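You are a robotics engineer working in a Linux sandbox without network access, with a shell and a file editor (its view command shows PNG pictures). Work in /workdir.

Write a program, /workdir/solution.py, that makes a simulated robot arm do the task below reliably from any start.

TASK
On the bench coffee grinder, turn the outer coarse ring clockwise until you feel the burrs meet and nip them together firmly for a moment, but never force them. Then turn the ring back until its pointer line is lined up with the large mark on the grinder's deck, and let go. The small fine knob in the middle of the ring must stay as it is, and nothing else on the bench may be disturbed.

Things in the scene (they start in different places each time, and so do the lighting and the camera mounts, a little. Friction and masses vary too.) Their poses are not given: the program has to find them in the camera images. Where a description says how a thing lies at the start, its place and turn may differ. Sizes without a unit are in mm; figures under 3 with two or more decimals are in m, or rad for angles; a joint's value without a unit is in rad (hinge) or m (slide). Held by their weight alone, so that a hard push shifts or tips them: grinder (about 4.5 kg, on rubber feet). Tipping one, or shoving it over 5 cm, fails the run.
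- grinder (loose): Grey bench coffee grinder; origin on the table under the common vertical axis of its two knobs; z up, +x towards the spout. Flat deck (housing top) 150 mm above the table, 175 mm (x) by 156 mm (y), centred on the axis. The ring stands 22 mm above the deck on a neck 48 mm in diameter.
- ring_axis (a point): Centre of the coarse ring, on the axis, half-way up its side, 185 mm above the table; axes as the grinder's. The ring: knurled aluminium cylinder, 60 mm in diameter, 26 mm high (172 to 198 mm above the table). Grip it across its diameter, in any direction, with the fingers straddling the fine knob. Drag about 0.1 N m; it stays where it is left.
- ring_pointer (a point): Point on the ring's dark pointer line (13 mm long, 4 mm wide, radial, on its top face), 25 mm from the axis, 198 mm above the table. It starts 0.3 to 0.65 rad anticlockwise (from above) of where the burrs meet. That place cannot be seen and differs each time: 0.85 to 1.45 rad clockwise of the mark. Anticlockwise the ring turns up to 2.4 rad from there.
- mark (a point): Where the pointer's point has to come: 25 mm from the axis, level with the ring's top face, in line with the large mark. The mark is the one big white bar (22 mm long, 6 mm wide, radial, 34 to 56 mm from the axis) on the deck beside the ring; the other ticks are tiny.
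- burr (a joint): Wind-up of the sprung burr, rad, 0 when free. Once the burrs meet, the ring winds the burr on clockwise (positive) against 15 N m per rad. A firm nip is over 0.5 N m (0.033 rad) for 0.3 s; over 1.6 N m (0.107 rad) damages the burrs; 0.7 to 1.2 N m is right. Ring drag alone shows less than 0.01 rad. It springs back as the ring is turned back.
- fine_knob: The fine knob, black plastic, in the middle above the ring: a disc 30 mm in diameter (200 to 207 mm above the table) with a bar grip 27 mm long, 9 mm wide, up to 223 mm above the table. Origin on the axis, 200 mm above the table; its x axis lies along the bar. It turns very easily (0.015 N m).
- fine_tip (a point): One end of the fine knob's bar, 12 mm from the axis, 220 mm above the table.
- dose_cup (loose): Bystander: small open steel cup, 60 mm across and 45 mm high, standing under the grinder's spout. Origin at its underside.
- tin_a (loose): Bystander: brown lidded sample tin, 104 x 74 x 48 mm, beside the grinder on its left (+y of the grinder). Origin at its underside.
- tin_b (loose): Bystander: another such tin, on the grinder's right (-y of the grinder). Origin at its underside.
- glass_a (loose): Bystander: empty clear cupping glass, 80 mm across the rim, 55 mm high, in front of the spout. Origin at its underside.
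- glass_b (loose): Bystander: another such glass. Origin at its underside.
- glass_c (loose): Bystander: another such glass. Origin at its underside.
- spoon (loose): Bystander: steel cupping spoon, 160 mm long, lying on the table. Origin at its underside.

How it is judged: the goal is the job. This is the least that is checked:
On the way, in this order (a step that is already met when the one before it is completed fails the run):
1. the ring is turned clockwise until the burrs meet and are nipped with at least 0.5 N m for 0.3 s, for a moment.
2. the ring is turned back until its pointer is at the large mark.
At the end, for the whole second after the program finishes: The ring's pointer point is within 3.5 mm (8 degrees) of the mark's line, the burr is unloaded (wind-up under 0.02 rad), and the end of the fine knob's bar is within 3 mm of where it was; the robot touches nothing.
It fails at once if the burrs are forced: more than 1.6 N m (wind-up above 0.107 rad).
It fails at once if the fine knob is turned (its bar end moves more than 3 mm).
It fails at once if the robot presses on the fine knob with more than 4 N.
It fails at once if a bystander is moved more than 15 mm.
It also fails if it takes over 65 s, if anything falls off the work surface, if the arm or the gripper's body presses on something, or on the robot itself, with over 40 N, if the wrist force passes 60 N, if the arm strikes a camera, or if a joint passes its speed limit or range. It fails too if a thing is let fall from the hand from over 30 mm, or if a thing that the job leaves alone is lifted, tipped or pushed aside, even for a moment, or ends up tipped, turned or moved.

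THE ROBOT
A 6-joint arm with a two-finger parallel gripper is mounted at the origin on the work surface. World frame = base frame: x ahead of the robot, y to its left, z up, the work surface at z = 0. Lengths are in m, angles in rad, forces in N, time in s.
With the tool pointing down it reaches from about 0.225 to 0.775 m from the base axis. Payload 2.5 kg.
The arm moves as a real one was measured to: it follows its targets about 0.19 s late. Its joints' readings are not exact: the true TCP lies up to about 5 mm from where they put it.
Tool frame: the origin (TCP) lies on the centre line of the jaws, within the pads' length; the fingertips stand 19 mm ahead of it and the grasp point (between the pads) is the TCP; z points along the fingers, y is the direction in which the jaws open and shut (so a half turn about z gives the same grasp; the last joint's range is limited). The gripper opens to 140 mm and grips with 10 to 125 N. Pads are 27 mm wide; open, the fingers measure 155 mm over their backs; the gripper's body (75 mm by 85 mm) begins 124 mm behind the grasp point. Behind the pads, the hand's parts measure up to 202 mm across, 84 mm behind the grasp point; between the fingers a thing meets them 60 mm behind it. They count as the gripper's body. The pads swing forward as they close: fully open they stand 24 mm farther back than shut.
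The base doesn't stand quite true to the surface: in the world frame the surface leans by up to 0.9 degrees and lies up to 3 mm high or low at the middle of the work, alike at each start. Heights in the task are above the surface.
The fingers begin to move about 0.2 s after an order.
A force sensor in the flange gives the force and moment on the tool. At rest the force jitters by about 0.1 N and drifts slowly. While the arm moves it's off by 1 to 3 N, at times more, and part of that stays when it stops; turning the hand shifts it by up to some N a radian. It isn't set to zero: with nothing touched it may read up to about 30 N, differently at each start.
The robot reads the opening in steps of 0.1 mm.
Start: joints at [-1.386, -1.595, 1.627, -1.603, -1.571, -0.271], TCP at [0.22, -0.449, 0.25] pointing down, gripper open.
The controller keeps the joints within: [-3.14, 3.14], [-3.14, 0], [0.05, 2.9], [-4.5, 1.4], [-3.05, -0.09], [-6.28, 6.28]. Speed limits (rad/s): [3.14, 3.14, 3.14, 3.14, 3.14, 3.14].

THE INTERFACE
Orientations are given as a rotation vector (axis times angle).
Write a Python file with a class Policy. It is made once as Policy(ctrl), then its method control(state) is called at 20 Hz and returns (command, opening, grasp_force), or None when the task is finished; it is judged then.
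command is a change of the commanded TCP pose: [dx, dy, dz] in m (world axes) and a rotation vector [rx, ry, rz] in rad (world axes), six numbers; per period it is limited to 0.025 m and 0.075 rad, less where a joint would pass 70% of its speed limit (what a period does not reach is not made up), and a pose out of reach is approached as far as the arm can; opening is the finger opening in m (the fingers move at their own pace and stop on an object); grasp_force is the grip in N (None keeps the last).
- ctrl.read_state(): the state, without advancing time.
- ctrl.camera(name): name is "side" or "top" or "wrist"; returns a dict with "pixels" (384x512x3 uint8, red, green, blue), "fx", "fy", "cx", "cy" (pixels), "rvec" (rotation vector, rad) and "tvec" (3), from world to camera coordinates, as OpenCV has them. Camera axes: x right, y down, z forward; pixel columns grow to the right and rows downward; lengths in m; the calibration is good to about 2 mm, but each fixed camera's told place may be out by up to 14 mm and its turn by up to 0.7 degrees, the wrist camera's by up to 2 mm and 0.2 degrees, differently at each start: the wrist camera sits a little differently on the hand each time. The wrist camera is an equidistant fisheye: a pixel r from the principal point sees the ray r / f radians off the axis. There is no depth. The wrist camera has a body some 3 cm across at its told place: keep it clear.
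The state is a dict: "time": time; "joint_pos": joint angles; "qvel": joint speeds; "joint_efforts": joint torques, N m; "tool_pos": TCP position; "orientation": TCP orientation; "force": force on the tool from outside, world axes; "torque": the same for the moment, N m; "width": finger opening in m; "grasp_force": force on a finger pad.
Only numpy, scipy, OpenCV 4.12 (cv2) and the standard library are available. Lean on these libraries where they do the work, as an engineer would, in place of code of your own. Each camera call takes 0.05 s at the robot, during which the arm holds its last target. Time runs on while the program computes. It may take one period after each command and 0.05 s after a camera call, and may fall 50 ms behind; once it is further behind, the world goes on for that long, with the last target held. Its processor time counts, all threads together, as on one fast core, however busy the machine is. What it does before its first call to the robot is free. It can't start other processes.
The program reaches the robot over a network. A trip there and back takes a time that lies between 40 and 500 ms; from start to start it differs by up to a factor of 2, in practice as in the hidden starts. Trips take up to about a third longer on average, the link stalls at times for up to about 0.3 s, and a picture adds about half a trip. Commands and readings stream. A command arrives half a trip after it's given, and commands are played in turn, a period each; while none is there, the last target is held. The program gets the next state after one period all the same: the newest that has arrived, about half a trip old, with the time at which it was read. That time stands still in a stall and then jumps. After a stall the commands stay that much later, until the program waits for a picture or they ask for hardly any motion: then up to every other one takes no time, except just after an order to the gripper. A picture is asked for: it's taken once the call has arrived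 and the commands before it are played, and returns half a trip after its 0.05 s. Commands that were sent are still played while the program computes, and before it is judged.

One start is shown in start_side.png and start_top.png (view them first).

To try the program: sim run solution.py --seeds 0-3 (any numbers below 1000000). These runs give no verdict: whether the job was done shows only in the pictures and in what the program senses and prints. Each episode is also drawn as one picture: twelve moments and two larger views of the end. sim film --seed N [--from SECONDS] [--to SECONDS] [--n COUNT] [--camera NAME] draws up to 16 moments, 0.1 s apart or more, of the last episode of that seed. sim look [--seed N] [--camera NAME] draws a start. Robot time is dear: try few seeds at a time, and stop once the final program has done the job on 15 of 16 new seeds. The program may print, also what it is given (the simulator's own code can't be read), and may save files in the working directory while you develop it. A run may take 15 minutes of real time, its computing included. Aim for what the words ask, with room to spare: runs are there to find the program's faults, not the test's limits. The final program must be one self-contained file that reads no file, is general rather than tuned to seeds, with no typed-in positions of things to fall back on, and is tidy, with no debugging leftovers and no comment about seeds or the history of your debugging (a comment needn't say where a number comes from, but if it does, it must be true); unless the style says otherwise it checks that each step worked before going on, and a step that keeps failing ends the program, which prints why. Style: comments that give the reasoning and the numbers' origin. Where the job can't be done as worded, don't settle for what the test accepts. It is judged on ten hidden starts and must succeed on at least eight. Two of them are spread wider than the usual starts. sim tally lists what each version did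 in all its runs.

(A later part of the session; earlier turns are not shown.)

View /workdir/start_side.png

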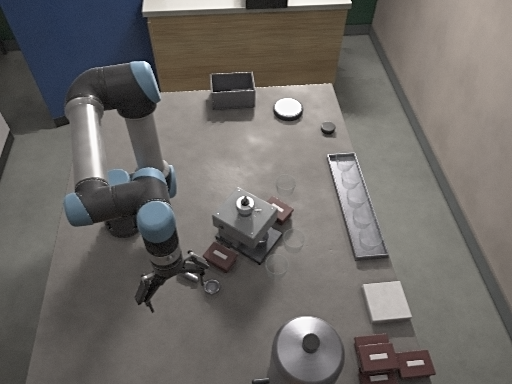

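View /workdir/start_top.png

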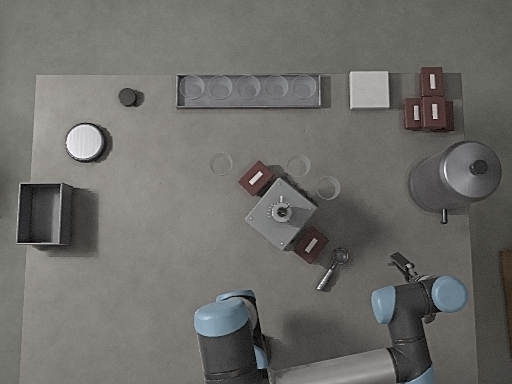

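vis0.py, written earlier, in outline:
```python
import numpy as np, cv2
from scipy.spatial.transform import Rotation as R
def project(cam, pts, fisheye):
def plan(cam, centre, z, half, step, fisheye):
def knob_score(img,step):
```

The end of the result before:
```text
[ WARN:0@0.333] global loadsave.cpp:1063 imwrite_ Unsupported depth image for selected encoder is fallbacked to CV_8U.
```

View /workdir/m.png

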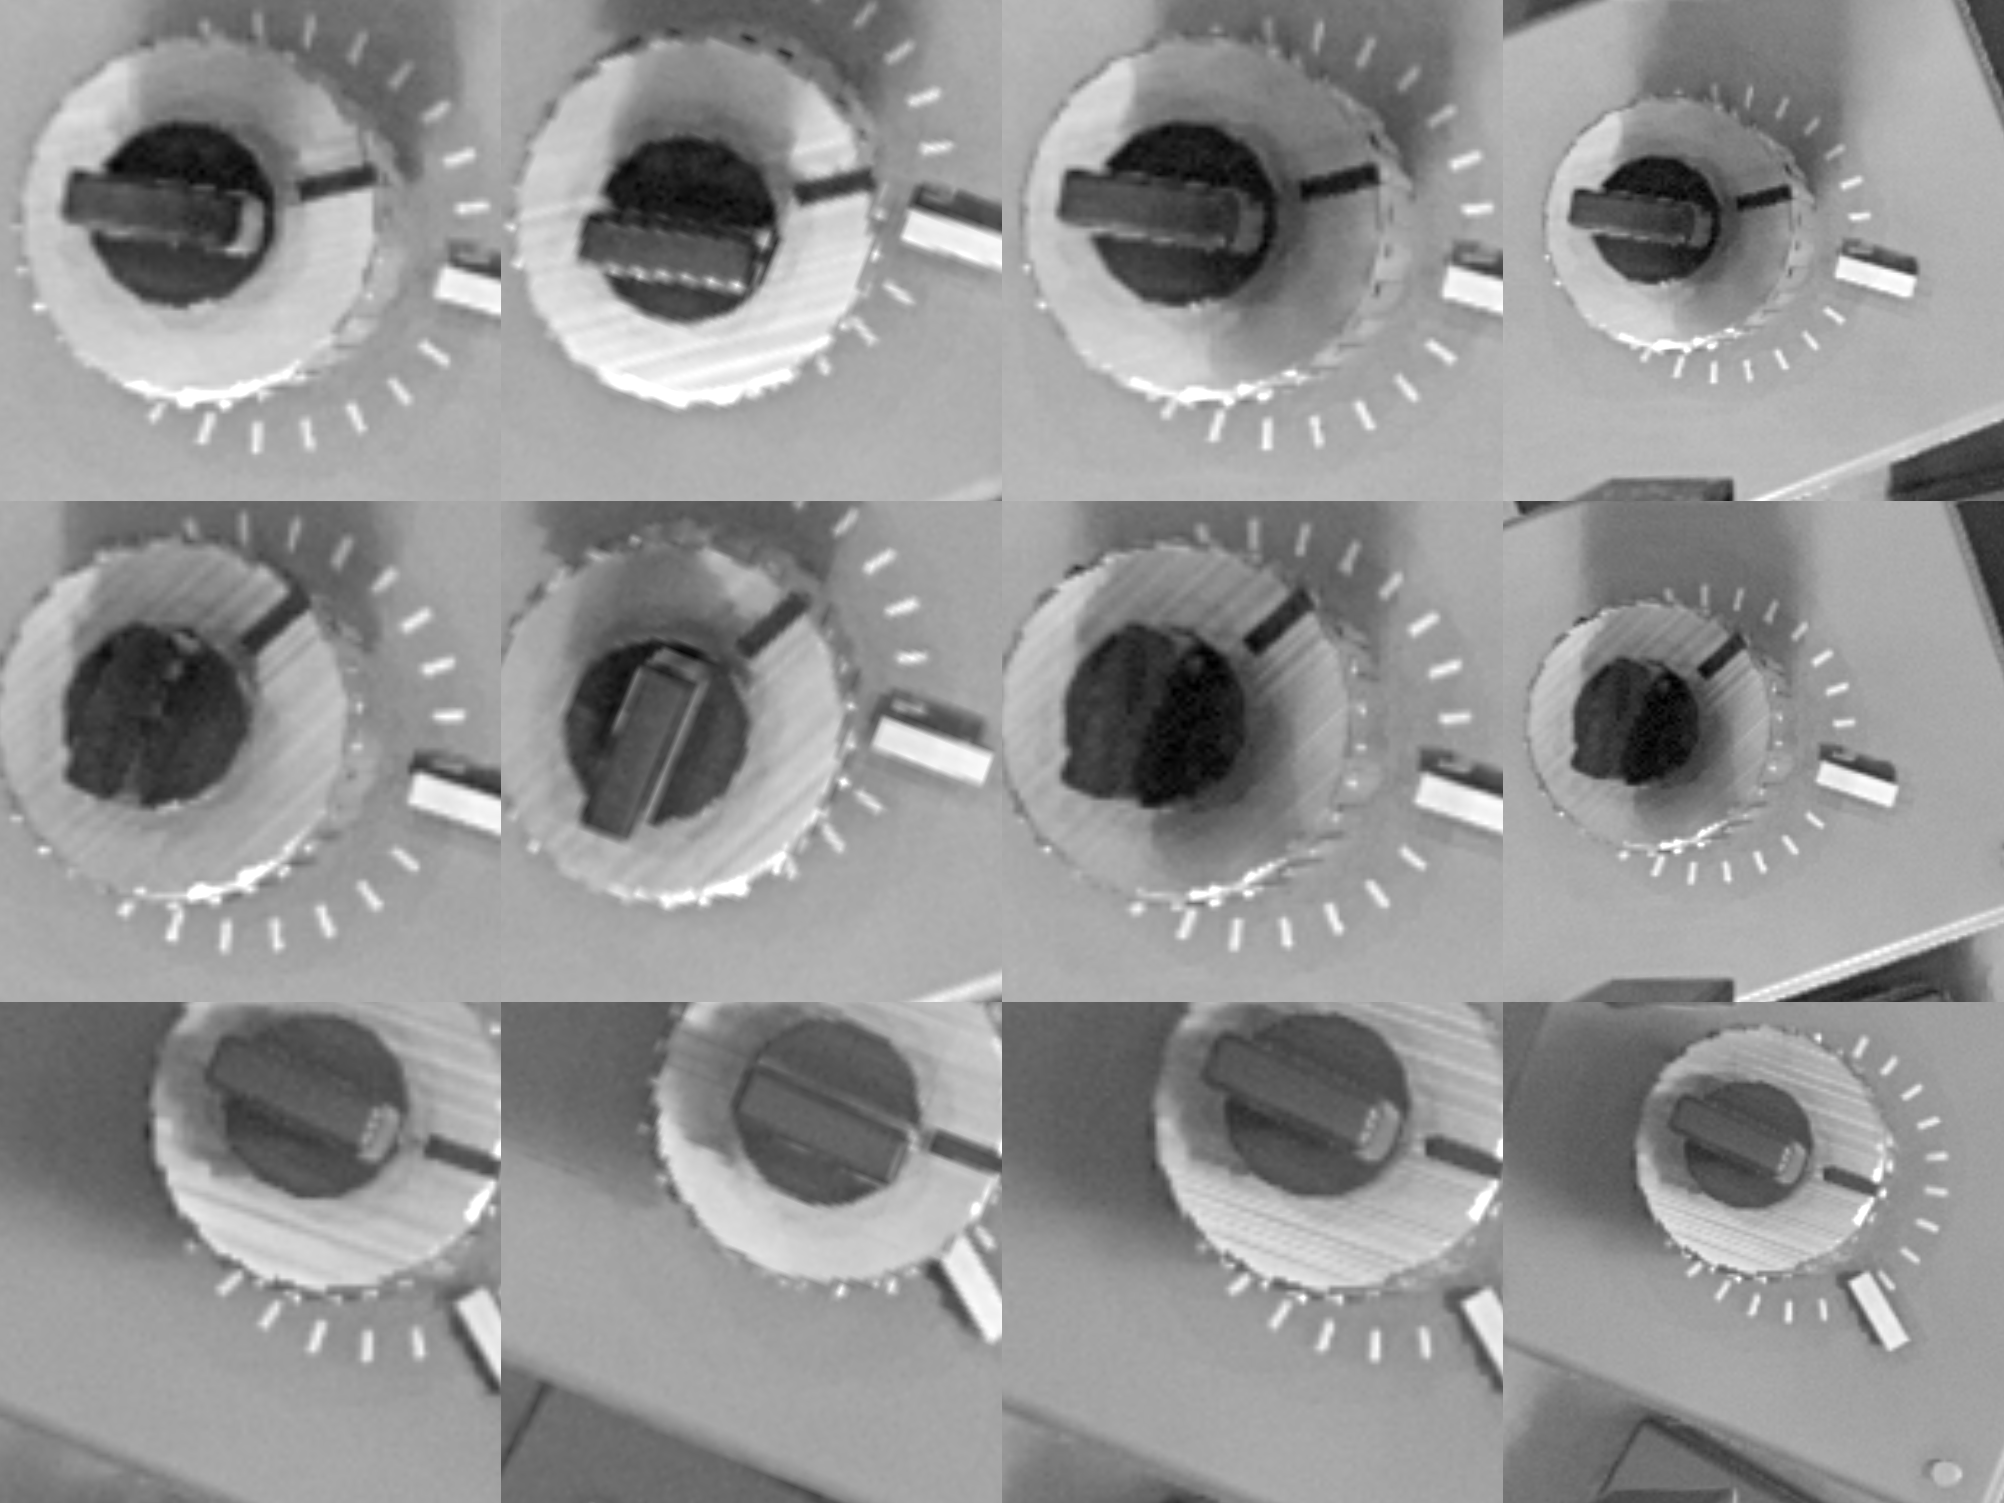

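```bash
cd /workdir; cat > solution.py <<'E'
"""Zero a coffee grinder: nip the burrs with the coarse ring, then turn it back to the mark.

The top camera finds the grinder roughly and the wrist camera finds its axis closely. The hand
grips the ring from above with the pointer facing the wrist camera, so that pointer and mark stay
in view, and turns it about the last joint. The burrs are felt with the flange's torque sensor.

Units are m, rad, N and s. Angles are azimuths in the world, anticlockwise seen from above; the
hand's yaw is the azimuth of its x axis, which is the side the wrist camera sits on.
"""
import cv2
import numpy as np
from scipy.optimize import least_squares
from scipy.spatial.transform import Rotation

cv2.setNumThreads(1)  # All threads count against the one processor budget.

# From the task description.
PERIOD = 0.05
TIME_LIMIT = 65.0
REACH = (0.225, 0.775)
DECK_Z = 0.150
RING_TOP_Z = 0.198
RING_DIAMETER = 0.060
KNOB_Z = 0.2035          # Half-way up the fine knob's disc.
KNOB_RADIUS = 0.015
BURR_STIFFNESS = 15.0    # N m per rad.
NIP_TORQUE = 0.95        # N m, the middle of the 0.7 to 1.2 asked for.

# TCP heights. Arm and surface together may be about 10 mm out.
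TRAVEL_Z = 0.30          # Fingertips some 60 mm above the fine knob's bar (223 mm).
LOOK_Z = 0.26            # Still clear of the bar; the ring is some 70 pixels across.
GRIP_Z = 0.184           # Pads cover the ring, tips 15 mm or more above the deck, and the
                         # bar is 39 mm behind the TCP where 60 mm are free.

OPEN = 0.100             # 20 mm of room on each side of the ring.
LIGHT_GRIP = 10.0        # The least the gripper can do: too weak to shove a 4.5 kg grinder.
FIRM_GRIP = 60.0         # Carries NIP_TORQUE on a 60 mm ring down to a friction of 0.27.

MOVE_SPEED = 0.30        # Peak speeds, well inside the controller's 0.5 m/s and 1.5 rad/s,
TURN_SPEED = 1.3         # so that no part of a command is dropped.
DESCENT_SPEED = 0.07
RING_SPEED = 0.7
FEEL_SPEED = 0.10        # rad/s while feeling for the burrs.

FEEL_RANGE = 1.0         # The burrs are at most 0.65 rad away; the rest is wind-up and slip.
NIP_BAND = 0.12          # N m below NIP_TORQUE at which the nip counts as reached.
NIP_TIME = 0.5           # The task asks for 0.3 s; link delay lengthens it further.
BUMP_FORCE = 12.0        # Well above the 1 to 3 N that the sensor is off while moving.
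SHOVE_FORCE = 30.0       # Half the wrist's limit.
ALIGNED = np.radians(2)  # A quarter of the 8 degrees allowed.


class Failure(Exception):
    """A step did not work; the text says why."""


def wrap(angle):
    return (angle + np.pi) % (2 * np.pi) - np.pi


def direction(angle):
    """Unit vector(s) in the plane, along a new last axis."""
    return np.stack([np.cos(angle), np.sin(angle)], axis=-1)


def yaw_of(state):
    x_axis = Rotation.from_rotvec(state["orientation"]).apply([1, 0, 0])
    return np.arctan2(x_axis[1], x_axis[0])


class View:
    """A picture that is read at points of level planes in the world."""

    def __init__(self, camera, fisheye):
        self.camera, self.fisheye = camera, fisheye
        self.rotation = Rotation.from_rotvec(camera["rvec"]).as_matrix()
        grey = cv2.cvtColor(camera["pixels"], cv2.COLOR_RGB2GRAY).astype(np.float32)
        # On a log scale, contrasts are the same in sun and shade. The offset keeps the
        # noise in black parts from looking like contrast.
        self.image = np.log(grey + 20)

    def sample(self, xy, z):
        """Log brightness at a (rows, columns, 2) array of points at height z."""
        cam = self.camera
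        p = xy @ self.rotation[:, :2].T + (z * self.rotation[:, 2] + cam["tvec"])
        if self.fisheye:
            off_axis = np.hypot(p[..., 0], p[..., 1]) + 1e-12
            scale = np.arctan2(off_axis, p[..., 2]) / off_axis
        else:
            scale = 1 / p[..., 2]
        u = (cam["cx"] + cam["fx"] * scale * p[..., 0]).astype(np.float32)
        v = (cam["cy"] + cam["fy"] * scale * p[..., 1]).astype(np.float32)
        return cv2.remap(self.image, u, v, cv2.INTER_LINEAR, borderMode=cv2.BORDER_REPLICATE)


def grid(half_width, step):
    n = round(half_width / step)
    ticks = np.arange(-n, n + 1) * step
    return np.dstack(np.meshgrid(ticks, ticks))


def mean_over(image, mask):
    return cv2.filter2D(image, -1, (mask / mask.sum()).astype(np.float32))


def knob_contrast(plan, step):
    """How well each point of a plan view looks like the black knob on the bright ring.

    The ring's darkest sixth counts, so that edges and stripes score nothing.
    """
    x, y = np.moveaxis(grid(RING_DIAMETER / 2, step), -1, 0)
    radius = np.hypot(x, y)
    sixth = np.floor(np.arctan2(y, x) / (np.pi / 3)) % 6
    on_ring = (radius > KNOB_RADIUS + 0.003) & (radius < RING_DIAMETER / 2 - 0.002)
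    ring = np.min([mean_over(plan, on_ring & (sixth == k)) for k in range(6)], axis=0)
    return ring - mean_over(plan, radius < KNOB_RADIUS - 0.003)


def grinder_candidates(view):
    """The three likeliest places of the grinder's axis in the top camera's picture."""
    step = 0.003  # About one pixel.
    points = grid(REACH[1], step)
    points = points[:, points[0, :, 0] > 0]  # The bench ahead of the robot.
    plan = view.sample(points, KNOB_Z)
    # Between the mark's end (56 mm) and the deck's edge (78 mm) the deck is plain. This tells
    # the knob from dark spots in clutter, such as the robot's own hand.
    radius = np.linalg.norm(grid(0.072, step), axis=-1)
    roughness = np.abs(plan - cv2.blur(plan, (5, 5)))
    score = knob_contrast(plan, step) - 3 * mean_over(roughness, (radius > 0.056) & (radius < 0.072))
    distance = np.linalg.norm(points, axis=-1)
    score[(distance < REACH[0]) | (distance > REACH[1])] = -np.inf
    places = []
    for _ in range(3):
        places.append(points[np.unravel_index(score.argmax(), score.shape)])
        score[np.linalg.norm(points - places[-1], axis=-1) < RING_DIAMETER] = -np.inf
    return places


def find_knob(view, near, search):
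    """Centre of the fine knob's disc, within `search` of `near`, or None."""
    step = 0.0015
    points = near + grid(search + RING_DIAMETER / 2, step)
    score = knob_contrast(view.sample(points, KNOB_Z), step)
    score[np.linalg.norm(points - near, axis=-1) > search] = -np.inf
    if score.max() < 0.1:
        return None
    centre = points[np.unravel_index(score.argmax(), score.shape)]

    # Fit a circle to the steepest dark-to-bright step on each ray. The robust loss sets aside
    # the rays on which the bar, seen at a slant, sticks out over the disc's edge.
    rays = direction(np.radians(np.arange(0, 360, 4)))
    radii = KNOB_RADIUS + np.linspace(-0.005, 0.005, 51)
    for _ in range(2):
        profiles = view.sample(centre + rays[:, None] * radii[:, None], KNOB_Z)
        slope = np.gradient(cv2.GaussianBlur(profiles, (11, 1), 2), axis=1)
        edge = centre + rays * radii[slope.argmax(axis=1), None]
        fit = least_squares(
            lambda c: np.r_[np.linalg.norm(edge - c[:2], axis=1) - c[2], 2 * (c[2] - KNOB_RADIUS)],
            np.r_[centre, KNOB_RADIUS], loss="cauchy", f_scale=0.0005, x_scale=0.001)
        centre = fit.x[:2]
    on_circle = np.mean(np.abs(fit.fun) < 0.001)
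    return centre if on_circle > 0.5 and abs(fit.x[2] - KNOB_RADIUS) < 0.002 else None


def find_bar(view, centre, z, span, width, sign, sector):
    """Azimuth of the radial bar, bright (sign 1) or dark (-1), in a sector, or None.

    The bar must differ from both its sides, which a shadow's edge does not, and over most of
    the radii in `span`, which a tick or a glint does not.
    """
    angles = np.arange(*sector, np.radians(0.5))
    line = centre + direction(angles)[:, None] * np.linspace(*span, 12)[:, None]
    across = direction(angles + np.pi / 2)[:, None] * width

    def strip(*offsets):
        return sign * np.mean([view.sample(line + k * across, z) for k in offsets], axis=0)

    sides = np.maximum(strip(-1.0, -0.75), strip(0.75, 1.0))
    contrast = np.percentile(strip(-0.3, 0, 0.3) - sides, 30, axis=1)
    best = contrast.argmax()
    if contrast[best] < 0.06:
        return None
    offsets = wrap(angles - angles[best])
    weights = np.maximum(contrast - contrast[best] / 2, 0) * (np.abs(offsets) < width / span[0])
    return angles[best] + np.average(offsets, weights=weights)


def find_pointer(view, centre, sector):
    # The pointer's outer part: from behind, the fine knob's bar can hide it out to 20 mm.
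    return find_bar(view, centre, RING_TOP_Z, (0.021, 0.028), 0.004, -1, sector)


def find_mark(view, centre, sector):
    # The mark's outer part, beyond the ticks; it stands a little proud of the deck.
    return find_bar(view, centre, DECK_Z + 0.002, (0.042, 0.054), 0.006, 1, sector)


class Policy:
    """The job is written as generators; each `yield` is one control period."""

    def __init__(self, ctrl):
        self.ctrl = ctrl
        self.state = None
        self.position = None  # The commanded TCP position and yaw, which run ahead
        self.yaw = None       # of the measured ones by the link's and the arm's delay.
        self.opening = OPEN
        self.grip_force = LIGHT_GRIP
        self.force_zero = np.zeros(3)
        self.torque_zero = 0.0
        self.steps = self.run()

    def control(self, state):
        self.state = state
        return next(self.steps, None)

    # ---- Motion

    def command(self, shift=(0.0, 0.0, 0.0), turn=0.0):
        self.position = self.position + shift
        self.yaw += turn
        return np.r_[shift, 0.0, 0.0, turn], self.opening, self.grip_force

    def wait_for(self, condition, what, timeout=4.0):
        """Hold still until the condition is met. The timeout is several times the worst delay."""
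        for _ in range(round(timeout / PERIOD)):
            if condition():
                return
            yield self.command()
        raise Failure(f"timed out waiting for {what}")

    def arrived(self):
        return (np.linalg.norm(self.state["tool_pos"] - self.position) < 0.001
                and abs(wrap(yaw_of(self.state) - self.yaw)) < 0.005)

    def move(self, xy=None, z=None, turn=0.0, speed=MOVE_SPEED, turn_speed=TURN_SPEED,
             force_limit=None):
        """Move straight, with a smooth start and stop, and wait until the arm is there."""
        goal = np.r_[self.position[:2] if xy is None else xy, self.position[2] if z is None else z]
        shift = goal - self.position
        # A smoothstep's peak speed is 1.5 times its mean.
        duration = max(1.5 * np.linalg.norm(shift) / speed, 1.5 * abs(turn) / turn_speed, 0.4)
        u = np.linspace(0, 1, int(np.ceil(duration / PERIOD)) + 1)
        for share in np.diff(u * u * (3 - 2 * u)):
            if force_limit is not None:
                self.check_force(force_limit)
            yield self.command(share * shift, share * turn)
        yield from self.wait_for(self.arrived, "the arm to reach its target")

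    # ---- Force sensing

    def mean_wrench(self):
        """Force and vertical torque, averaged over 0.25 s against the sensor's jitter."""
        readings = []
        for _ in range(5):
            yield self.command()
            readings.append(np.r_[self.state["force"], self.state["torque"][2]])
        mean = np.mean(readings, axis=0)
        return mean[:3], mean[3]

    def zero_sensor(self):
        self.force_zero, self.torque_zero = yield from self.mean_wrench()

    def check_force(self, limit):
        force = np.linalg.norm(self.state["force"] - self.force_zero)
        if force > limit:
            raise Failure(f"unexpected force of {force:.0f} N on the hand")

    def ring_torque(self):
        """The torque with which the ring resists a clockwise turn."""
        return self.state["torque"][2] - self.torque_zero

    # ---- Seeing

    def look(self, measure, what):
        """Measure something in a wrist picture; a miss gets two more pictures."""
        for _ in range(3):
            result = measure(View(self.ctrl.camera("wrist"), fisheye=True))
            yield self.command()
            if result is not None:
                return result
        raise Failure(f"cannot see {what}")

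    def see_ring(self, search):
        """The knob's centre and the pointer's azimuth, looked for under the hand."""
        def measure(view):
            centre = find_knob(view, self.position[:2], search)
            if centre is None:
                return None
            pointer = find_pointer(view, centre, (-np.pi, np.pi))
            return None if pointer is None else (centre, pointer)

        return (yield from self.look(measure, "the fine knob and the ring's pointer"))

    def see_gap(self, sector):
        """The angle from the pointer, which faces the camera, to the mark.

        `sector` says where the mark should be, relative to the hand. The centre is taken from
        the same picture, so the camera's mounting error drops out.
        """
        def measure(view):
            centre = find_knob(view, self.position[:2], 0.012)
            if centre is None:
                return None
            pointer = find_pointer(view, centre, self.yaw + np.array([-0.8, 0.8]))
            mark = find_mark(view, centre, self.yaw + np.array(sector))
            return None if pointer is None or mark is None else wrap(mark - pointer)

        return (yield from self.look(measure, "the pointer and the large mark"))

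    # ---- The steps of the job

    def find_grinder(self):
        """Bring the hand over the grinder, trying the top camera's candidates in turn."""
        places = grinder_candidates(View(self.ctrl.camera("top"), fisheye=False))
        yield from self.move(z=TRAVEL_Z)
        for place in places:
            # The camera starts on the right, so that the half turn to come takes it round the
            # side away from the arm.
            right = np.arctan2(place[1], place[0]) - np.pi / 2
            yield from self.move(place, turn=wrap(right - self.yaw))
            try:
                # The top camera's errors add up to 14 mm + 0.7 degrees at 1.55 m = 33 mm.
                centre, _ = yield from self.see_ring(search=0.045)
            except Failure:
                continue
            yield from self.move(centre, LOOK_Z)
            return
        raise Failure("the wrist camera finds no grinder where the top camera suggests one")

    def centre_on_ring(self):
        """Put the hand's axis on the ring's, with the pointer facing the camera.

        Errors in the camera's mounting and in the assumed height turn with the hand, so they
        cancel in the mean of two views half a turn apart.
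        """
        first, pointer_first = yield from self.see_ring(search=0.015)
        yield from self.move(turn=np.pi)
        second, pointer = yield from self.see_ring(search=0.015)
        # Each view may be 6 mm out: 3 mm from the mounting, 3 mm from 10 mm of height.
        if np.linalg.norm(first - second) > 0.014 or abs(wrap(pointer - pointer_first)) > 0.2:
            raise Failure("the two views of the ring disagree")
        bearing = np.arctan2(self.position[1], self.position[0])
        # Turn by way of the side away from the arm; the hand's yaw is now bearing + 90 degrees.
        turn = wrap(pointer - bearing) - wrap(self.yaw - bearing)
        yield from self.move((first + second) / 2, turn=turn)

    def grip(self):
        """Close lightly, make sure that it is the ring between the pads, then grip firmly."""
        yield from self.zero_sensor()
        # Short of the ring's diameter, but the jaws cannot reach the fine knob if they miss.
        self.opening, self.grip_force = RING_DIAMETER - 0.015, LIGHT_GRIP
        yield from self.wait_for(lambda: self.state["grasp_force"] > LIGHT_GRIP / 2,
                                 "the pads to touch the ring")
        if abs(self.state["width"] - RING_DIAMETER) > 0.005:
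            raise Failure(f"gripped something {1000 * self.state['width']:.0f} mm wide")
        self.grip_force = FIRM_GRIP
        yield from self.wait_for(lambda: self.state["grasp_force"] > 0.8 * FIRM_GRIP,
                                 "a firm grip")
        self.check_force(SHOVE_FORCE)

    def release(self):
        self.opening = OPEN
        yield from self.wait_for(lambda: self.state["width"] > OPEN - 0.005, "the jaws to open")

    def nip_burrs(self):
        """Turn clockwise until the burrs are nipped, and return the angle turned.

        Up to a second may pass before a command shows in the readings, too long to stop on a
        threshold. So the target only ever leads the measured yaw by the wind-up that is still
        missing, were the burrs to meet right there. However late the readings are, the torque
        cannot pass NIP_TORQUE; give in the grip only makes it approach more slowly.
        """
        start = self.yaw
        nipped_since = None
        while True:
            torque, now = self.ring_torque(), self.state["time"]
            if torque < NIP_TORQUE - NIP_BAND:
                nipped_since = None
            elif nipped_since is None:
                nipped_since = now
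            elif now - nipped_since >= NIP_TIME:
                print(f"burrs nipped with {torque:.2f} N m after {start - self.yaw:.2f} rad")
                return start - self.yaw
            self.check_force(SHOVE_FORCE)
            if start - self.yaw > FEEL_RANGE:
                raise Failure("no firm nip within the ring's expected travel")
            if now > TIME_LIMIT - 10:  # Turning back and leaving take about that long.
                raise Failure("no firm nip in the time allowed")
            lead = wrap(self.yaw - yaw_of(self.state))
            turn = -(NIP_TORQUE - torque) / BURR_STIFFNESS - lead
            yield self.command(turn=np.clip(turn, -FEEL_SPEED * PERIOD, FEEL_SPEED * PERIOD))

    def turn_to_mark(self, angle):
        """Turn the held ring by `angle`, then correct by sight for any slip."""
        for _ in range(4):
            yield from self.move(turn=angle, turn_speed=RING_SPEED, force_limit=SHOVE_FORCE)
            angle = yield from self.see_gap((-0.6, 0.6))
            if abs(angle) < ALIGNED:
                return
        raise Failure(f"the pointer stays {np.degrees(angle):.1f} degrees from the mark")

    def job(self):
        yield from self.find_grinder()
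        yield from self.centre_on_ring()
        # The mark starts 0.85 - 0.65 to 1.45 - 0.3 rad anticlockwise of the pointer.
        gap = yield from self.see_gap((-0.2, 1.5))
        yield from self.zero_sensor()
        yield from self.move(z=GRIP_Z, speed=DESCENT_SPEED, force_limit=BUMP_FORCE)
        yield from self.grip()
        gap += yield from self.nip_burrs()
        for _ in range(2):
            yield from self.turn_to_mark(gap)
            yield from self.release()
            gap = yield from self.see_gap((-0.6, 0.6))
            if abs(gap) < 2 * ALIGNED:
                print(f"let go with the pointer {np.degrees(gap):.1f} degrees from the mark")
                return
            yield from self.grip()
        raise Failure("the ring moves off the mark when it is let go")

    def run(self):
        self.position = np.array(self.state["tool_pos"])
        self.yaw = yaw_of(self.state)
        try:
            yield from self.job()
        except Failure as failure:
            print(f"stopped: {failure}")
        # Done or not, leave the grinder untouched: open, then go straight up.
        try:
            yield from self.release()
            yield from self.move(z=TRAVEL_Z, speed=MOVE_SPEED / 2)
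        except Failure as failure:
            print(f"could not withdraw: {failure}")
E
cat > t1.py <<'E'
from solution import *
import pickle,glob,time
cam=pickle.load(open(sorted(glob.glob('data/p0*'))[0],'rb'))['top']
import vis0
for i in range(2,34):
    cam['pixels']=cv2.imread(f'pics/look_{i}.png')[...,::-1].copy()
    t=time.process_time(); c=grinder_candidates(View(cam,False)); t=time.process_time()-t
    print(np.round(np.linalg.norm(c[0]-vis0.cands(cam)[0][:2]),3),end=' ')
print(t)
for f in sorted(glob.glob('data/p1*')):
    for c,st in pickle.load(open(f,'rb'))[0]:
        t=time.process_time()
        v=View(c,True); k=find_knob(v,st['tool_pos'][:2],.045); y=yaw_of(st)
        p=find_pointer(v,k,(-np.pi,np.pi)); m=find_mark(v,k,(p-.2,p+1.5))
        print(round(y,2),st['tool_pos'][2].round(2),np.round(k*1000,1),np.degrees([p,m or np.nan]).round(1),round(time.process_time()-t,3))
    print()
E
python3 t1.py
```

```text
0.001 0.001 0.001 0.001 0.003 0.001 0.001 0.003 0.003 0.004 0.001 0.003 0.002 0.003 0.002 0.001 0.001 0.001 0.001 0.001 0.001 0.001 0.004 0.001 0.001 0.001 0.004 0.003 0.004 0.001 0.004 0.001 0.06688310100000017
-0.0 0.32 [483.2 -14.3] [-13.3  16.7] 0.017
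-0.0 0.26 [483.1 -14.4] [-13.6  16.5] 0.015
1.2 0.26 [484.6 -14.9] [-12.9  17.2] 0.014
-1.2 0.26 [483.  -12.9] [-14.4  16.4] 0.015
0.0 0.23 [483.1 -14.5] [-13.1  16.4] 0.018

0.0 0.32 [517.7 -56.7] [-40.9  18.9] 0.015
0.0 0.26 [517.7 -56.4] [-41.2  18.6] 0.015
1.2 0.26 [519.2 -56.9] [-40.6  19.4] 0.015
-1.2 0.26 [517.4 -54.9] [-42.4  18.7] 0.014
-0.0 0.23 [517.5 -56.5] [-40.4  18.7] 0.014

0.0 0.32 [549.1  10. ] [19.  58.4] 0.014
-0.0 0.26 [549.1   9.9] [18.6 58.4] 0.015
1.2 0.26 [548.8   8.6] [19.8 58.7] 0.015
-1.2 0.26 [550.4  10. ] [18.6 58.3] 0.014
0.0 0.23 [549.1   9.9] [18.8 58.5] 0.014
```

```bash
cd /workdir; cat > wrap.txt <<'E'

import pickle, time as _t
_P=Policy
class _C:
    def __init__(s,c,o): s.c=c; s.o=o
    def camera(s,n):
        k=s.c.camera(n); s.o.pics.append((n,k,s.o.state,s.o.position.copy(),s.o.yaw)); return k
class Policy(_P):
    def __init__(s,c): s.pics=[]; s.log=[]; _P.__init__(s,_C(c,s))
    def control(s,st):
        r=_P.control(s,st)
        s.log.append((st,s.position.copy(),s.yaw,s.force_zero,s.torque_zero,s.opening,s.grip_force))
        if r is None:
            n='data/r_%d.pkl'%(_t.time()*1000); print(n); pickle.dump((s.pics,s.log),open(n,'wb'))
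        return r
E
cat > plot.py <<'E'
import sys,pickle,numpy as np,cv2
from solution import yaw_of,wrap
rows=[]
for f in sys.argv[1:]:
    P,L=pickle.load(open(f,'rb'))
    t=np.array([l[0]['time'] for l in L])
    F=np.array([l[0]['force']-l[3] for l in L]); T=np.array([l[0]['torque'][2]-l[4] for l in L])
    y=np.array([yaw_of(l[0]) for l in L]); w=np.array([l[0]['width'] for l in L]); g=np.array([l[0]['grasp_force'] for l in L]); z=np.array([l[0]['tool_pos'][2] for l in L])
    Ft=np.c_[F[:,0]*np.cos(y)+F[:,1]*np.sin(y),F[:,0]*np.sin(y)-F[:,1]*np.cos(y),F[:,2]]
    im=np.full((400,1400,3),255,np.uint8); t0=10
    X=(t-t0)/(t[-1]-t0)*1400
    for k in range(-4,5): cv2.line(im,(0,200-k*50),(1400,200-k*50),(220,)*3)
    for s in range(10,int(t[-1]),2): cv2.putText(im,str(s),(int((s-t0)/(t[-1]-t0)*1400),395),0,.4,(0,0,0))
    for v,c in ((Ft[:,0]*10,(0,0,255)),(Ft[:,1]*10,(0,180,0)),(Ft[:,2]*10,(255,0,0)),(T*200,(0,0,0)),(y*100,(200,0,200)),(g*2.5,(0,160,255)),(-w*2000,(150,150,0))):
        cv2.polylines(im,[np.c_[X,200-v].astype(np.int32)],False,c,1,cv2.LINE_AA)
    pic=np.zeros((400,512,3),np.uint8); pic[:384]=P[-2][1]['pixels'][...,::-1]
    rows.append(np.hstack([im,pic]))
    m=g>5
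    print(f,'T %.1f peakTq %.2f  >0.7 for %.1fs  maxF'%(t[-1],T[m].max(),np.ptp(t[T>.7]) if (T>.7).any() else 0),np.abs(Ft[m]).max(0).round(1),'w',w[g>45].min(),w[g>45].max())
cv2.imwrite('m.png',np.vstack(rows))
E
cat solution.py wrap.txt > dev.py; sim run dev.py --seeds 0-2; python3 plot.py data/r_*
```

View /workdir/m.png

```text
seed 0: ran (28.68 s)
  peaks (forces smoothed over 0.04 s; joint_speed as a share of its limit): {'wrist_N': 8.45, 'joint_speed': 0.41}
  printed:
    burrs nipped with 0.95 N m after 0.60 rad
    let go with the pointer 1.4 degrees from the mark
    data/r_1799214133052.pkl
seed 1: ran (29.68 s)
  peaks (forces smoothed over 0.04 s; joint_speed as a share of its limit): {'wrist_N': 7.45, 'joint_speed': 0.41}
  printed:
    burrs nipped with 0.92 N m after 0.71 rad
    let go with the pointer 0.3 degrees from the mark
    data/r_1799214133359.pkl
seed 2: ran (28.05 s)
  peaks (forces smoothed over 0.04 s; joint_speed as a share of its limit): {'wrist_N': 7.56, 'joint_speed': 0.41}
  printed:
    burrs nipped with 0.93 N m after 0.40 rad
    let go with the pointer 1.0 degrees from the mark
    data/r_1799214132801.pkl
seed 0 drawn, picture: /workdir/pics/film_8_0.png
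seed 1 drawn, picture: /workdir/pics/film_8_1.png
seed 2 drawn, picture: /workdir/pics/film_8_2.png
3 run
data/r_1799214132801.pkl T 26.6 peakTq 0.94  >0.7 for 1.1s  maxF [2.4 3.8 7. ] w 0.057347999999999996 0.057347999999999996
data/r_1799214133052.pkl T 27.2 peakTq 0.95  >0.7 for 1.0s  maxF [4.3 3.7 8.2] w 0.057347999999999996 0.057347999999999996
data/r_1799214133359.pkl T 28.3 peakTq 0.94  >0.7 for 1.1s  maxF [ 2.9  3.6 12.7] w 0.057347999999999996 0.057347999999999996
```

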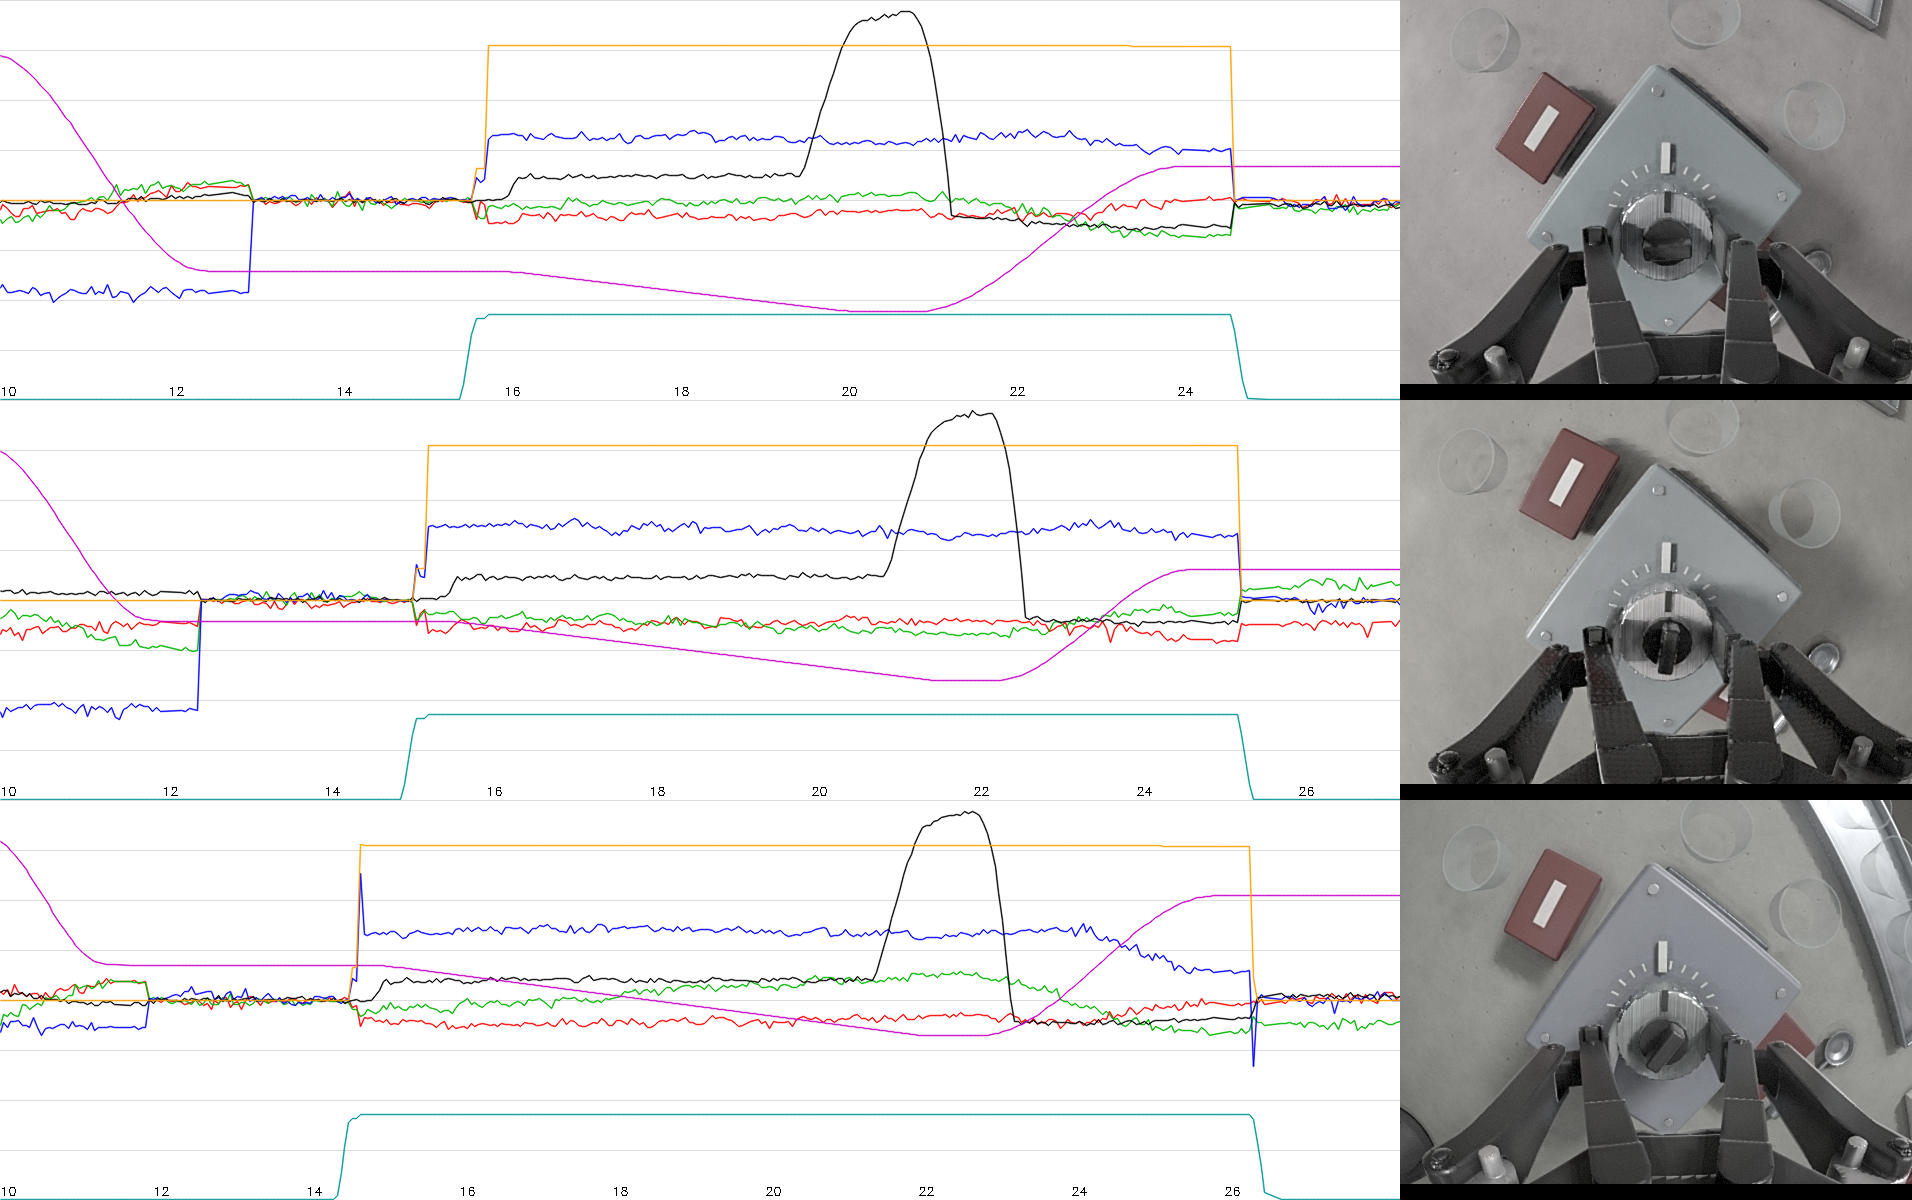

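View /workdir/pics/film_8_1.png

```bash
cd /workdir; cat > cmp.py <<'E'
import sys,pickle
from solution import *
tiles=[]
for f in sys.argv[1:]:
    P,L=pickle.load(open(f,'rb')); W=[p for p in P if p[0]=='wrist']
    before=[p for p in W if p[3][2]>.25][-1]; row=[]; cs=[]
    for p in (before,W[-1]):
        v=View(p[1],True); c=find_knob(v,p[3][:2],.012); cs.append(c)
        g=grid(.06,.0005)[::-1]
        a=np.exp(v.sample(c+g*.4,.223))-20; a=np.clip((a-a.min())*2.2,0,255)
        row.append(a)
    row.append(np.exp(v.sample(c+g,.175))-20)
    tiles.append(np.hstack(row).astype(np.uint8)); print(f,len(W),'pics; centre shift mm',np.round(1000*(cs[1]-cs[0]),1))
while len(tiles)%2: tiles.append(tiles[0]*0)
cv2.imwrite('c.png',np.vstack([np.hstack(tiles[i:i+2]) for i in range(0,len(tiles),2)]))
E
python3 cmp.py data/r_*
```

View /workdir/c.png

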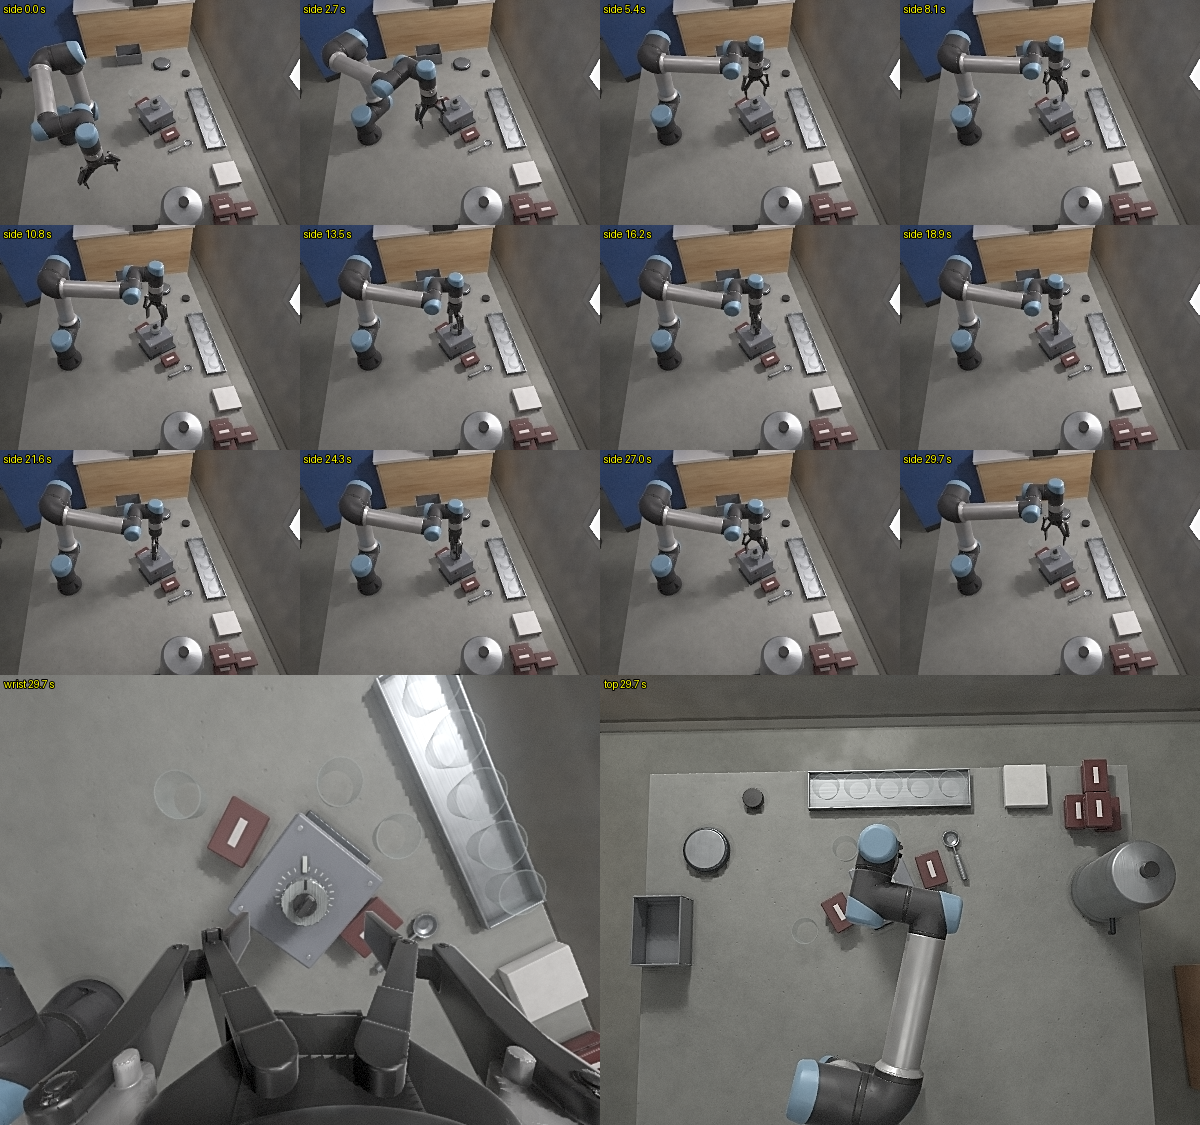

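```text
data/r_1799214132801.pkl 6 pics; centre shift mm [ 0.8 -1.4]
data/r_1799214133052.pkl 6 pics; centre shift mm [ 0.4 -0.7]
data/r_1799214133359.pkl 6 pics; centre shift mm [ 0. -1.]
```

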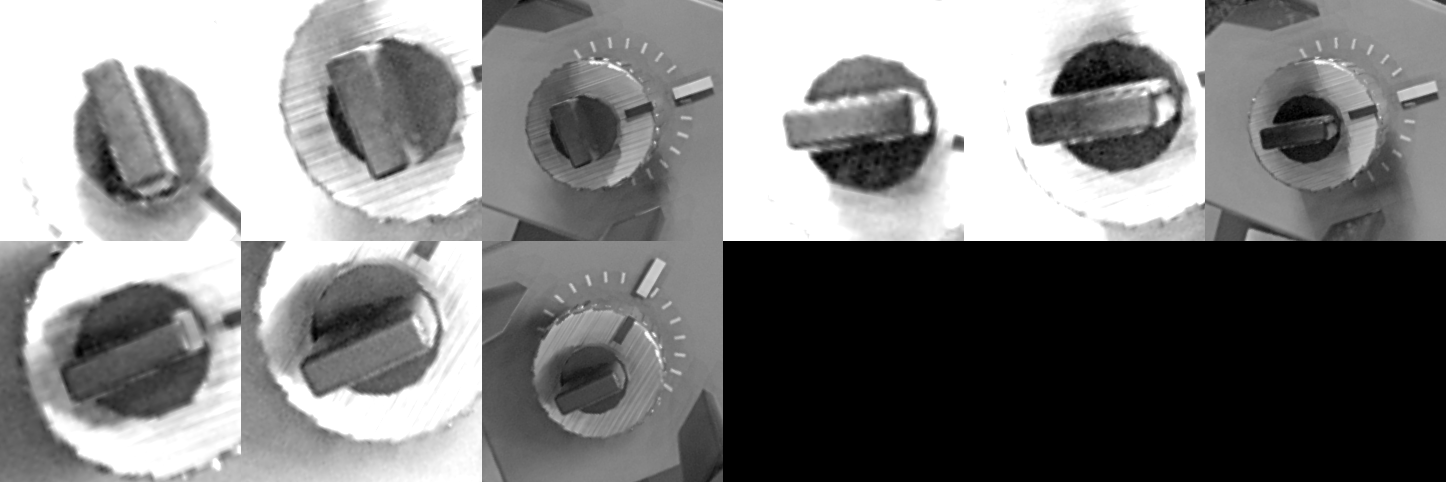

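```bash
cd /workdir; cat > marg.py <<'E'
import sys,pickle
src=open('solution.py').read()
src=src.replace("    if score.max() < 0.1:","    M['knob']=score.max()\n    if score.max() < 0.1:").replace("    return centre if on_circle","    M['circ']=on_circle; M['r']=fit.x[2]*1e3\n    return centre if on_circle")
src=src.replace("    if contrast[best] < 0.06:","    M['bar%d'%sign]=contrast[best]; M['2nd%d'%sign]=contrast[np.abs(wrap(angles-angles[best]))>.25].max()\n    if contrast[best] < 0.06:")
M={}; exec(src)
def barang(v,c):
    best=[]
    A=np.radians(np.arange(0,180,.5)); s=np.linspace(-.009,.009,19)
    for o in np.linspace(-.001,.001,5):
        def line(d): return v.sample(c+direction(A)[:,None]*s[:,None]+direction(A+np.pi/2)[:,None]*(d+o),.223)
        best.append(sum(np.abs((line(e+.0005)-line(e-.0005)).mean(1))*1 for e in (-.0045,-.0038,.0038,.0045)))
    return np.degrees(A[np.max(best,0).argmax()])
rng=np.random.default_rng(0)
for f in sys.argv[1:]:
    P,L=pickle.load(open(f,'rb')); W=[p for p in P if p[0]=='wrist']; R=[]; B=[]; bad=0; dev=0
    for i,p in enumerate(W):
        def meas(cam):
            v=View(cam,True); c=find_knob(v,p[3][:2],.045 if i==0 else .012)
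            if c is None: return None
            a=find_pointer(v,c,(-np.pi,np.pi) if i<3 else p[4]+np.array([-.8,.8]))
            m=find_mark(v,c,p[4]+np.array([-.2,1.5] if i==3 else [-.6,.6])) if i>=3 else 0
            return None if a is None or m is None else (v,c,a,m)
        M.clear(); r=meas(p[1]); R.append(dict(M))
        if r is None: print('MISS',i,M); continue
        B.append(barang(r[0],r[1]))
        for g,n in ((.45,3),(1.35,3),(1,6)):
            cam=dict(p[1]); cam['pixels']=np.clip(cam['pixels']*g+rng.normal(0,n,(384,512,1)),0,255).astype(np.uint8)
            q=meas(cam)
            if q is None: bad+=1; print('  degraded miss',i,g,n,{k:round(float(x),2) for k,x in M.items()})
            else: dev=max(dev,abs(wrap(q[2]-r[2])),abs(wrap(q[3]-r[3])))
    mn=lambda k:min(r[k] for r in R if k in r); mx=lambda k:max(r[k] for r in R if k in r)
    print(f[-10:],'knob %.2f circ %.2f r %.1f-%.1f ptr %.2f/%.2f mark %.2f/%.2f'%(mn('knob'),mn('circ'),mn('r'),mx('r'),mn('bar-1'),mx('2nd-1'),mn('bar1'),mx('2nd1')),'bar',np.round(B).astype(int),'dev %.1f'%np.degrees(dev))
E
python3 marg.py data/r_*
```

```text
132801.pkl knob 0.43 circ 0.76 r 14.4-14.7 ptr 0.59/0.03 mark 0.44/0.01 bar [102 113 112 110 121 114] dev 0.4
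133052.pkl knob 0.57 circ 0.87 r 14.5-14.7 ptr 0.76/0.02 mark 0.41/0.00 bar [ 8  8  8  8 10 11] dev 0.3
133359.pkl knob 0.35 circ 0.74 r 14.5-14.7 ptr 0.51/0.01 mark 0.45/0.00 bar [26 25 24 25 26 26] dev 0.3
```

```bash
cd /workdir; cat > t2.py <<'E'
import pickle,glob
src=open('solution.py').read().replace("        places.append(","        S.append(score.max()); places.append(")
S=[]; exec(src)
cam=pickle.load(open(sorted(glob.glob('data/p0*'))[0],'rb'))['top']
for i in range(2,34):
    cam['pixels']=cv2.imread(f'pics/look_{i}.png')[...,::-1].copy(); grinder_candidates(View(cam,False))
S=np.array(S).reshape(-1,3); print(np.sort(S[:,0]).round(2),np.sort(S[:,1]).round(2))
E
python3 t2.py
```

```text
[0.49 0.51 0.55 0.55 0.58 0.6  0.63 0.63 0.64 0.64 0.66 0.66 0.7  0.73
 0.73 0.73 0.74 0.74 0.74 0.74 0.76 0.76 0.77 0.77 0.77 0.81 0.81 0.83
 0.89 0.9  0.9  0.91] [0.13 0.14 0.15 0.15 0.16 0.16 0.16 0.18 0.2  0.2  0.21 0.21 0.21 0.22
 0.23 0.23 0.23 0.24 0.25 0.25 0.27 0.28 0.29 0.29 0.29 0.29 0.3  0.33
 0.36 0.41 0.43 0.45]
```

```bash
cd /workdir; python3 - <<'E'
s=open('solution.py').read()
s=s.replace('''"""The three likeliest places of the grinder's axis in the top camera's picture."""''','''"""Up to three likely places of the grinder's axis in the top camera's picture, best first."""''')
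s=s.replace('''    places = []
    for _ in range(3):
''','''    # Measured on top pictures: the grinder scores 0.5 to 0.9 and most other things under 0.3.
    # A runner-up is worth moving the hand to only if it comes close to the best.
    least = max(0.25, 0.7 * score.max())
    places = []
    while len(places) < 3 and score.max() >= least:
''')
s=s.replace('''"the wrist camera finds no grinder where the top camera suggests one"''','''"found no grinder that both the top and the wrist camera can see"''')
s=s.replace('''# Pads cover the ring, tips 15 mm or more above the deck, and the
                         # bar is 39 mm behind the TCP where 60 mm are free.''','''# Pads cover the ring with their tips about 15 mm above the deck, and
                         # the bar is 39 mm behind the TCP where 60 mm are free.''')
s=s.replace('''Up to a second may pass before a command shows in the readings, too long to stop on a
        threshold.''','''A second may pass before a command shows in the readings, too long to stop on a
        threshold.''')
open('solution.py','w').write(s)
E
mkdir -p old; mv data/r_* old; cat solution.py wrap.txt > dev.py; sim run dev.py --seeds 100-107 | grep -v drawn; python3 plot.py data/r_*; python3 marg.py data/r_*; python3 cmp.py data/r_*
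```

View /workdir/c.png

```text
seed 100: ran (28.2 s)
  peaks (forces smoothed over 0.04 s; joint_speed as a share of its limit): {'wrist_N': 6.16, 'joint_speed': 0.41}
  printed:
    burrs nipped with 0.94 N m after 0.42 rad
    let go with the pointer 1.2 degrees from the mark
    data/r_1799214229884.pkl
seed 101: ran (27.33 s)
  peaks (forces smoothed over 0.04 s; joint_speed as a share of its limit): {'wrist_N': 8.39, 'joint_speed': 0.41}
  printed:
    burrs nipped with 0.94 N m after 0.63 rad
    let go with the pointer 0.6 degrees from the mark
    data/r_1799214229884.pkl
seed 102: ran (28.6 s, 0.05 s of it while the program computed)
  peaks (forces smoothed over 0.04 s; joint_speed as a share of its limit): {'wrist_N': 8.33, 'joint_speed': 0.41}
  printed:
    burrs nipped with 0.93 N m after 0.54 rad
    let go with the pointer 1.6 degrees from the mark
    data/r_1799214230593.pkl
seed 103: ran (26.53 s)
  peaks (forces smoothed over 0.04 s; joint_speed as a share of its limit): {'wrist_N': 8.83, 'joint_speed': 0.41}
  printed:
    burrs nipped with 0.93 N m after 0.37 rad
    let go with the pointer 0.2 degrees from the mark
    data/r_1799214228600.pkl
seed 104: ran (28.61 s)
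  peaks (forces smoothed over 0.04 s; joint_speed as a share of its limit): {'wrist_N': 7.91, 'joint_speed': 0.41}
  printed:
    burrs nipped with 0.93 N m after 0.65 rad
    let go with the pointer 1.7 degrees from the mark
    data/r_1799214249700.pkl
seed 105: ran (28.69 s)
  peaks (forces smoothed over 0.04 s; joint_speed as a share of its limit): {'wrist_N': 8.43, 'joint_speed': 0.41}
  printed:
    burrs nipped with 0.93 N m after 0.59 rad
    let go with the pointer 0.7 degrees from the mark
    data/r_1799214251211.pkl
seed 106: ran (24.77 s)
  peaks (forces smoothed over 0.04 s; joint_speed as a share of its limit): {'wrist_N': 8.2, 'joint_speed': 0.41}
  printed:
    burrs nipped with 0.93 N m after 0.42 rad
    let go with the pointer 0.3 degrees from the mark
    data/r_1799214248169.pkl
seed 107: ran (27.93 s)
  peaks (forces smoothed over 0.04 s; joint_speed as a share of its limit): {'wrist_N': 8.1, 'joint_speed': 0.41}
  printed:
    burrs nipped with 0.94 N m after 0.57 rad
    let go with the pointer 1.5 degrees from the mark
    data/r_1799214250829.pkl
8 run
data/r_1799214228600.pkl T 25.1 peakTq 0.94  >0.7 for 1.0s  maxF [ 3.4  4.4 19.6] w 0.057229999999999996 0.057347999999999996
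228600.pkl knob 0.32 circ 0.76 r 14.5-14.7 ptr 0.52/0.02 mark 0.40/0.01 bar [44 44 42 42 44 44] dev 0.2
data/r_1799214228600.pkl 6 pics; centre shift mm [1.7 0.8]
Traceback (most recent call last):
  File "/workdir/plot.py", line 5, in <module>
    P,L=pickle.load(open(f,'rb'))
        ~~~~~~~~~~~^^^^^^^^^^^^^^
_pickle.UnpicklingError: pickle exhausted before end of frame
Traceback (most recent call last):
  File "/workdir/marg.py", line 15, in <module>
    P,L=pickle.load(open(f,'rb')); W=[p for p in P if p[0]=='wrist']; R=[]; B=[]; bad=0; dev=0
        ~~~~~~~~~~~^^^^^^^^^^^^^^
_pickle.UnpicklingError: pickle exhausted before end of frame
Traceback (most recent call last):
  File "/workdir/cmp.py", line 5, in <module>
    P,L=pickle.load(open(f,'rb')); W=[p for p in P if p[0]=='wrist']
        ~~~~~~~~~~~^^^^^^^^^^^^^^
_pickle.UnpicklingError: pickle exhausted before end of frame
```

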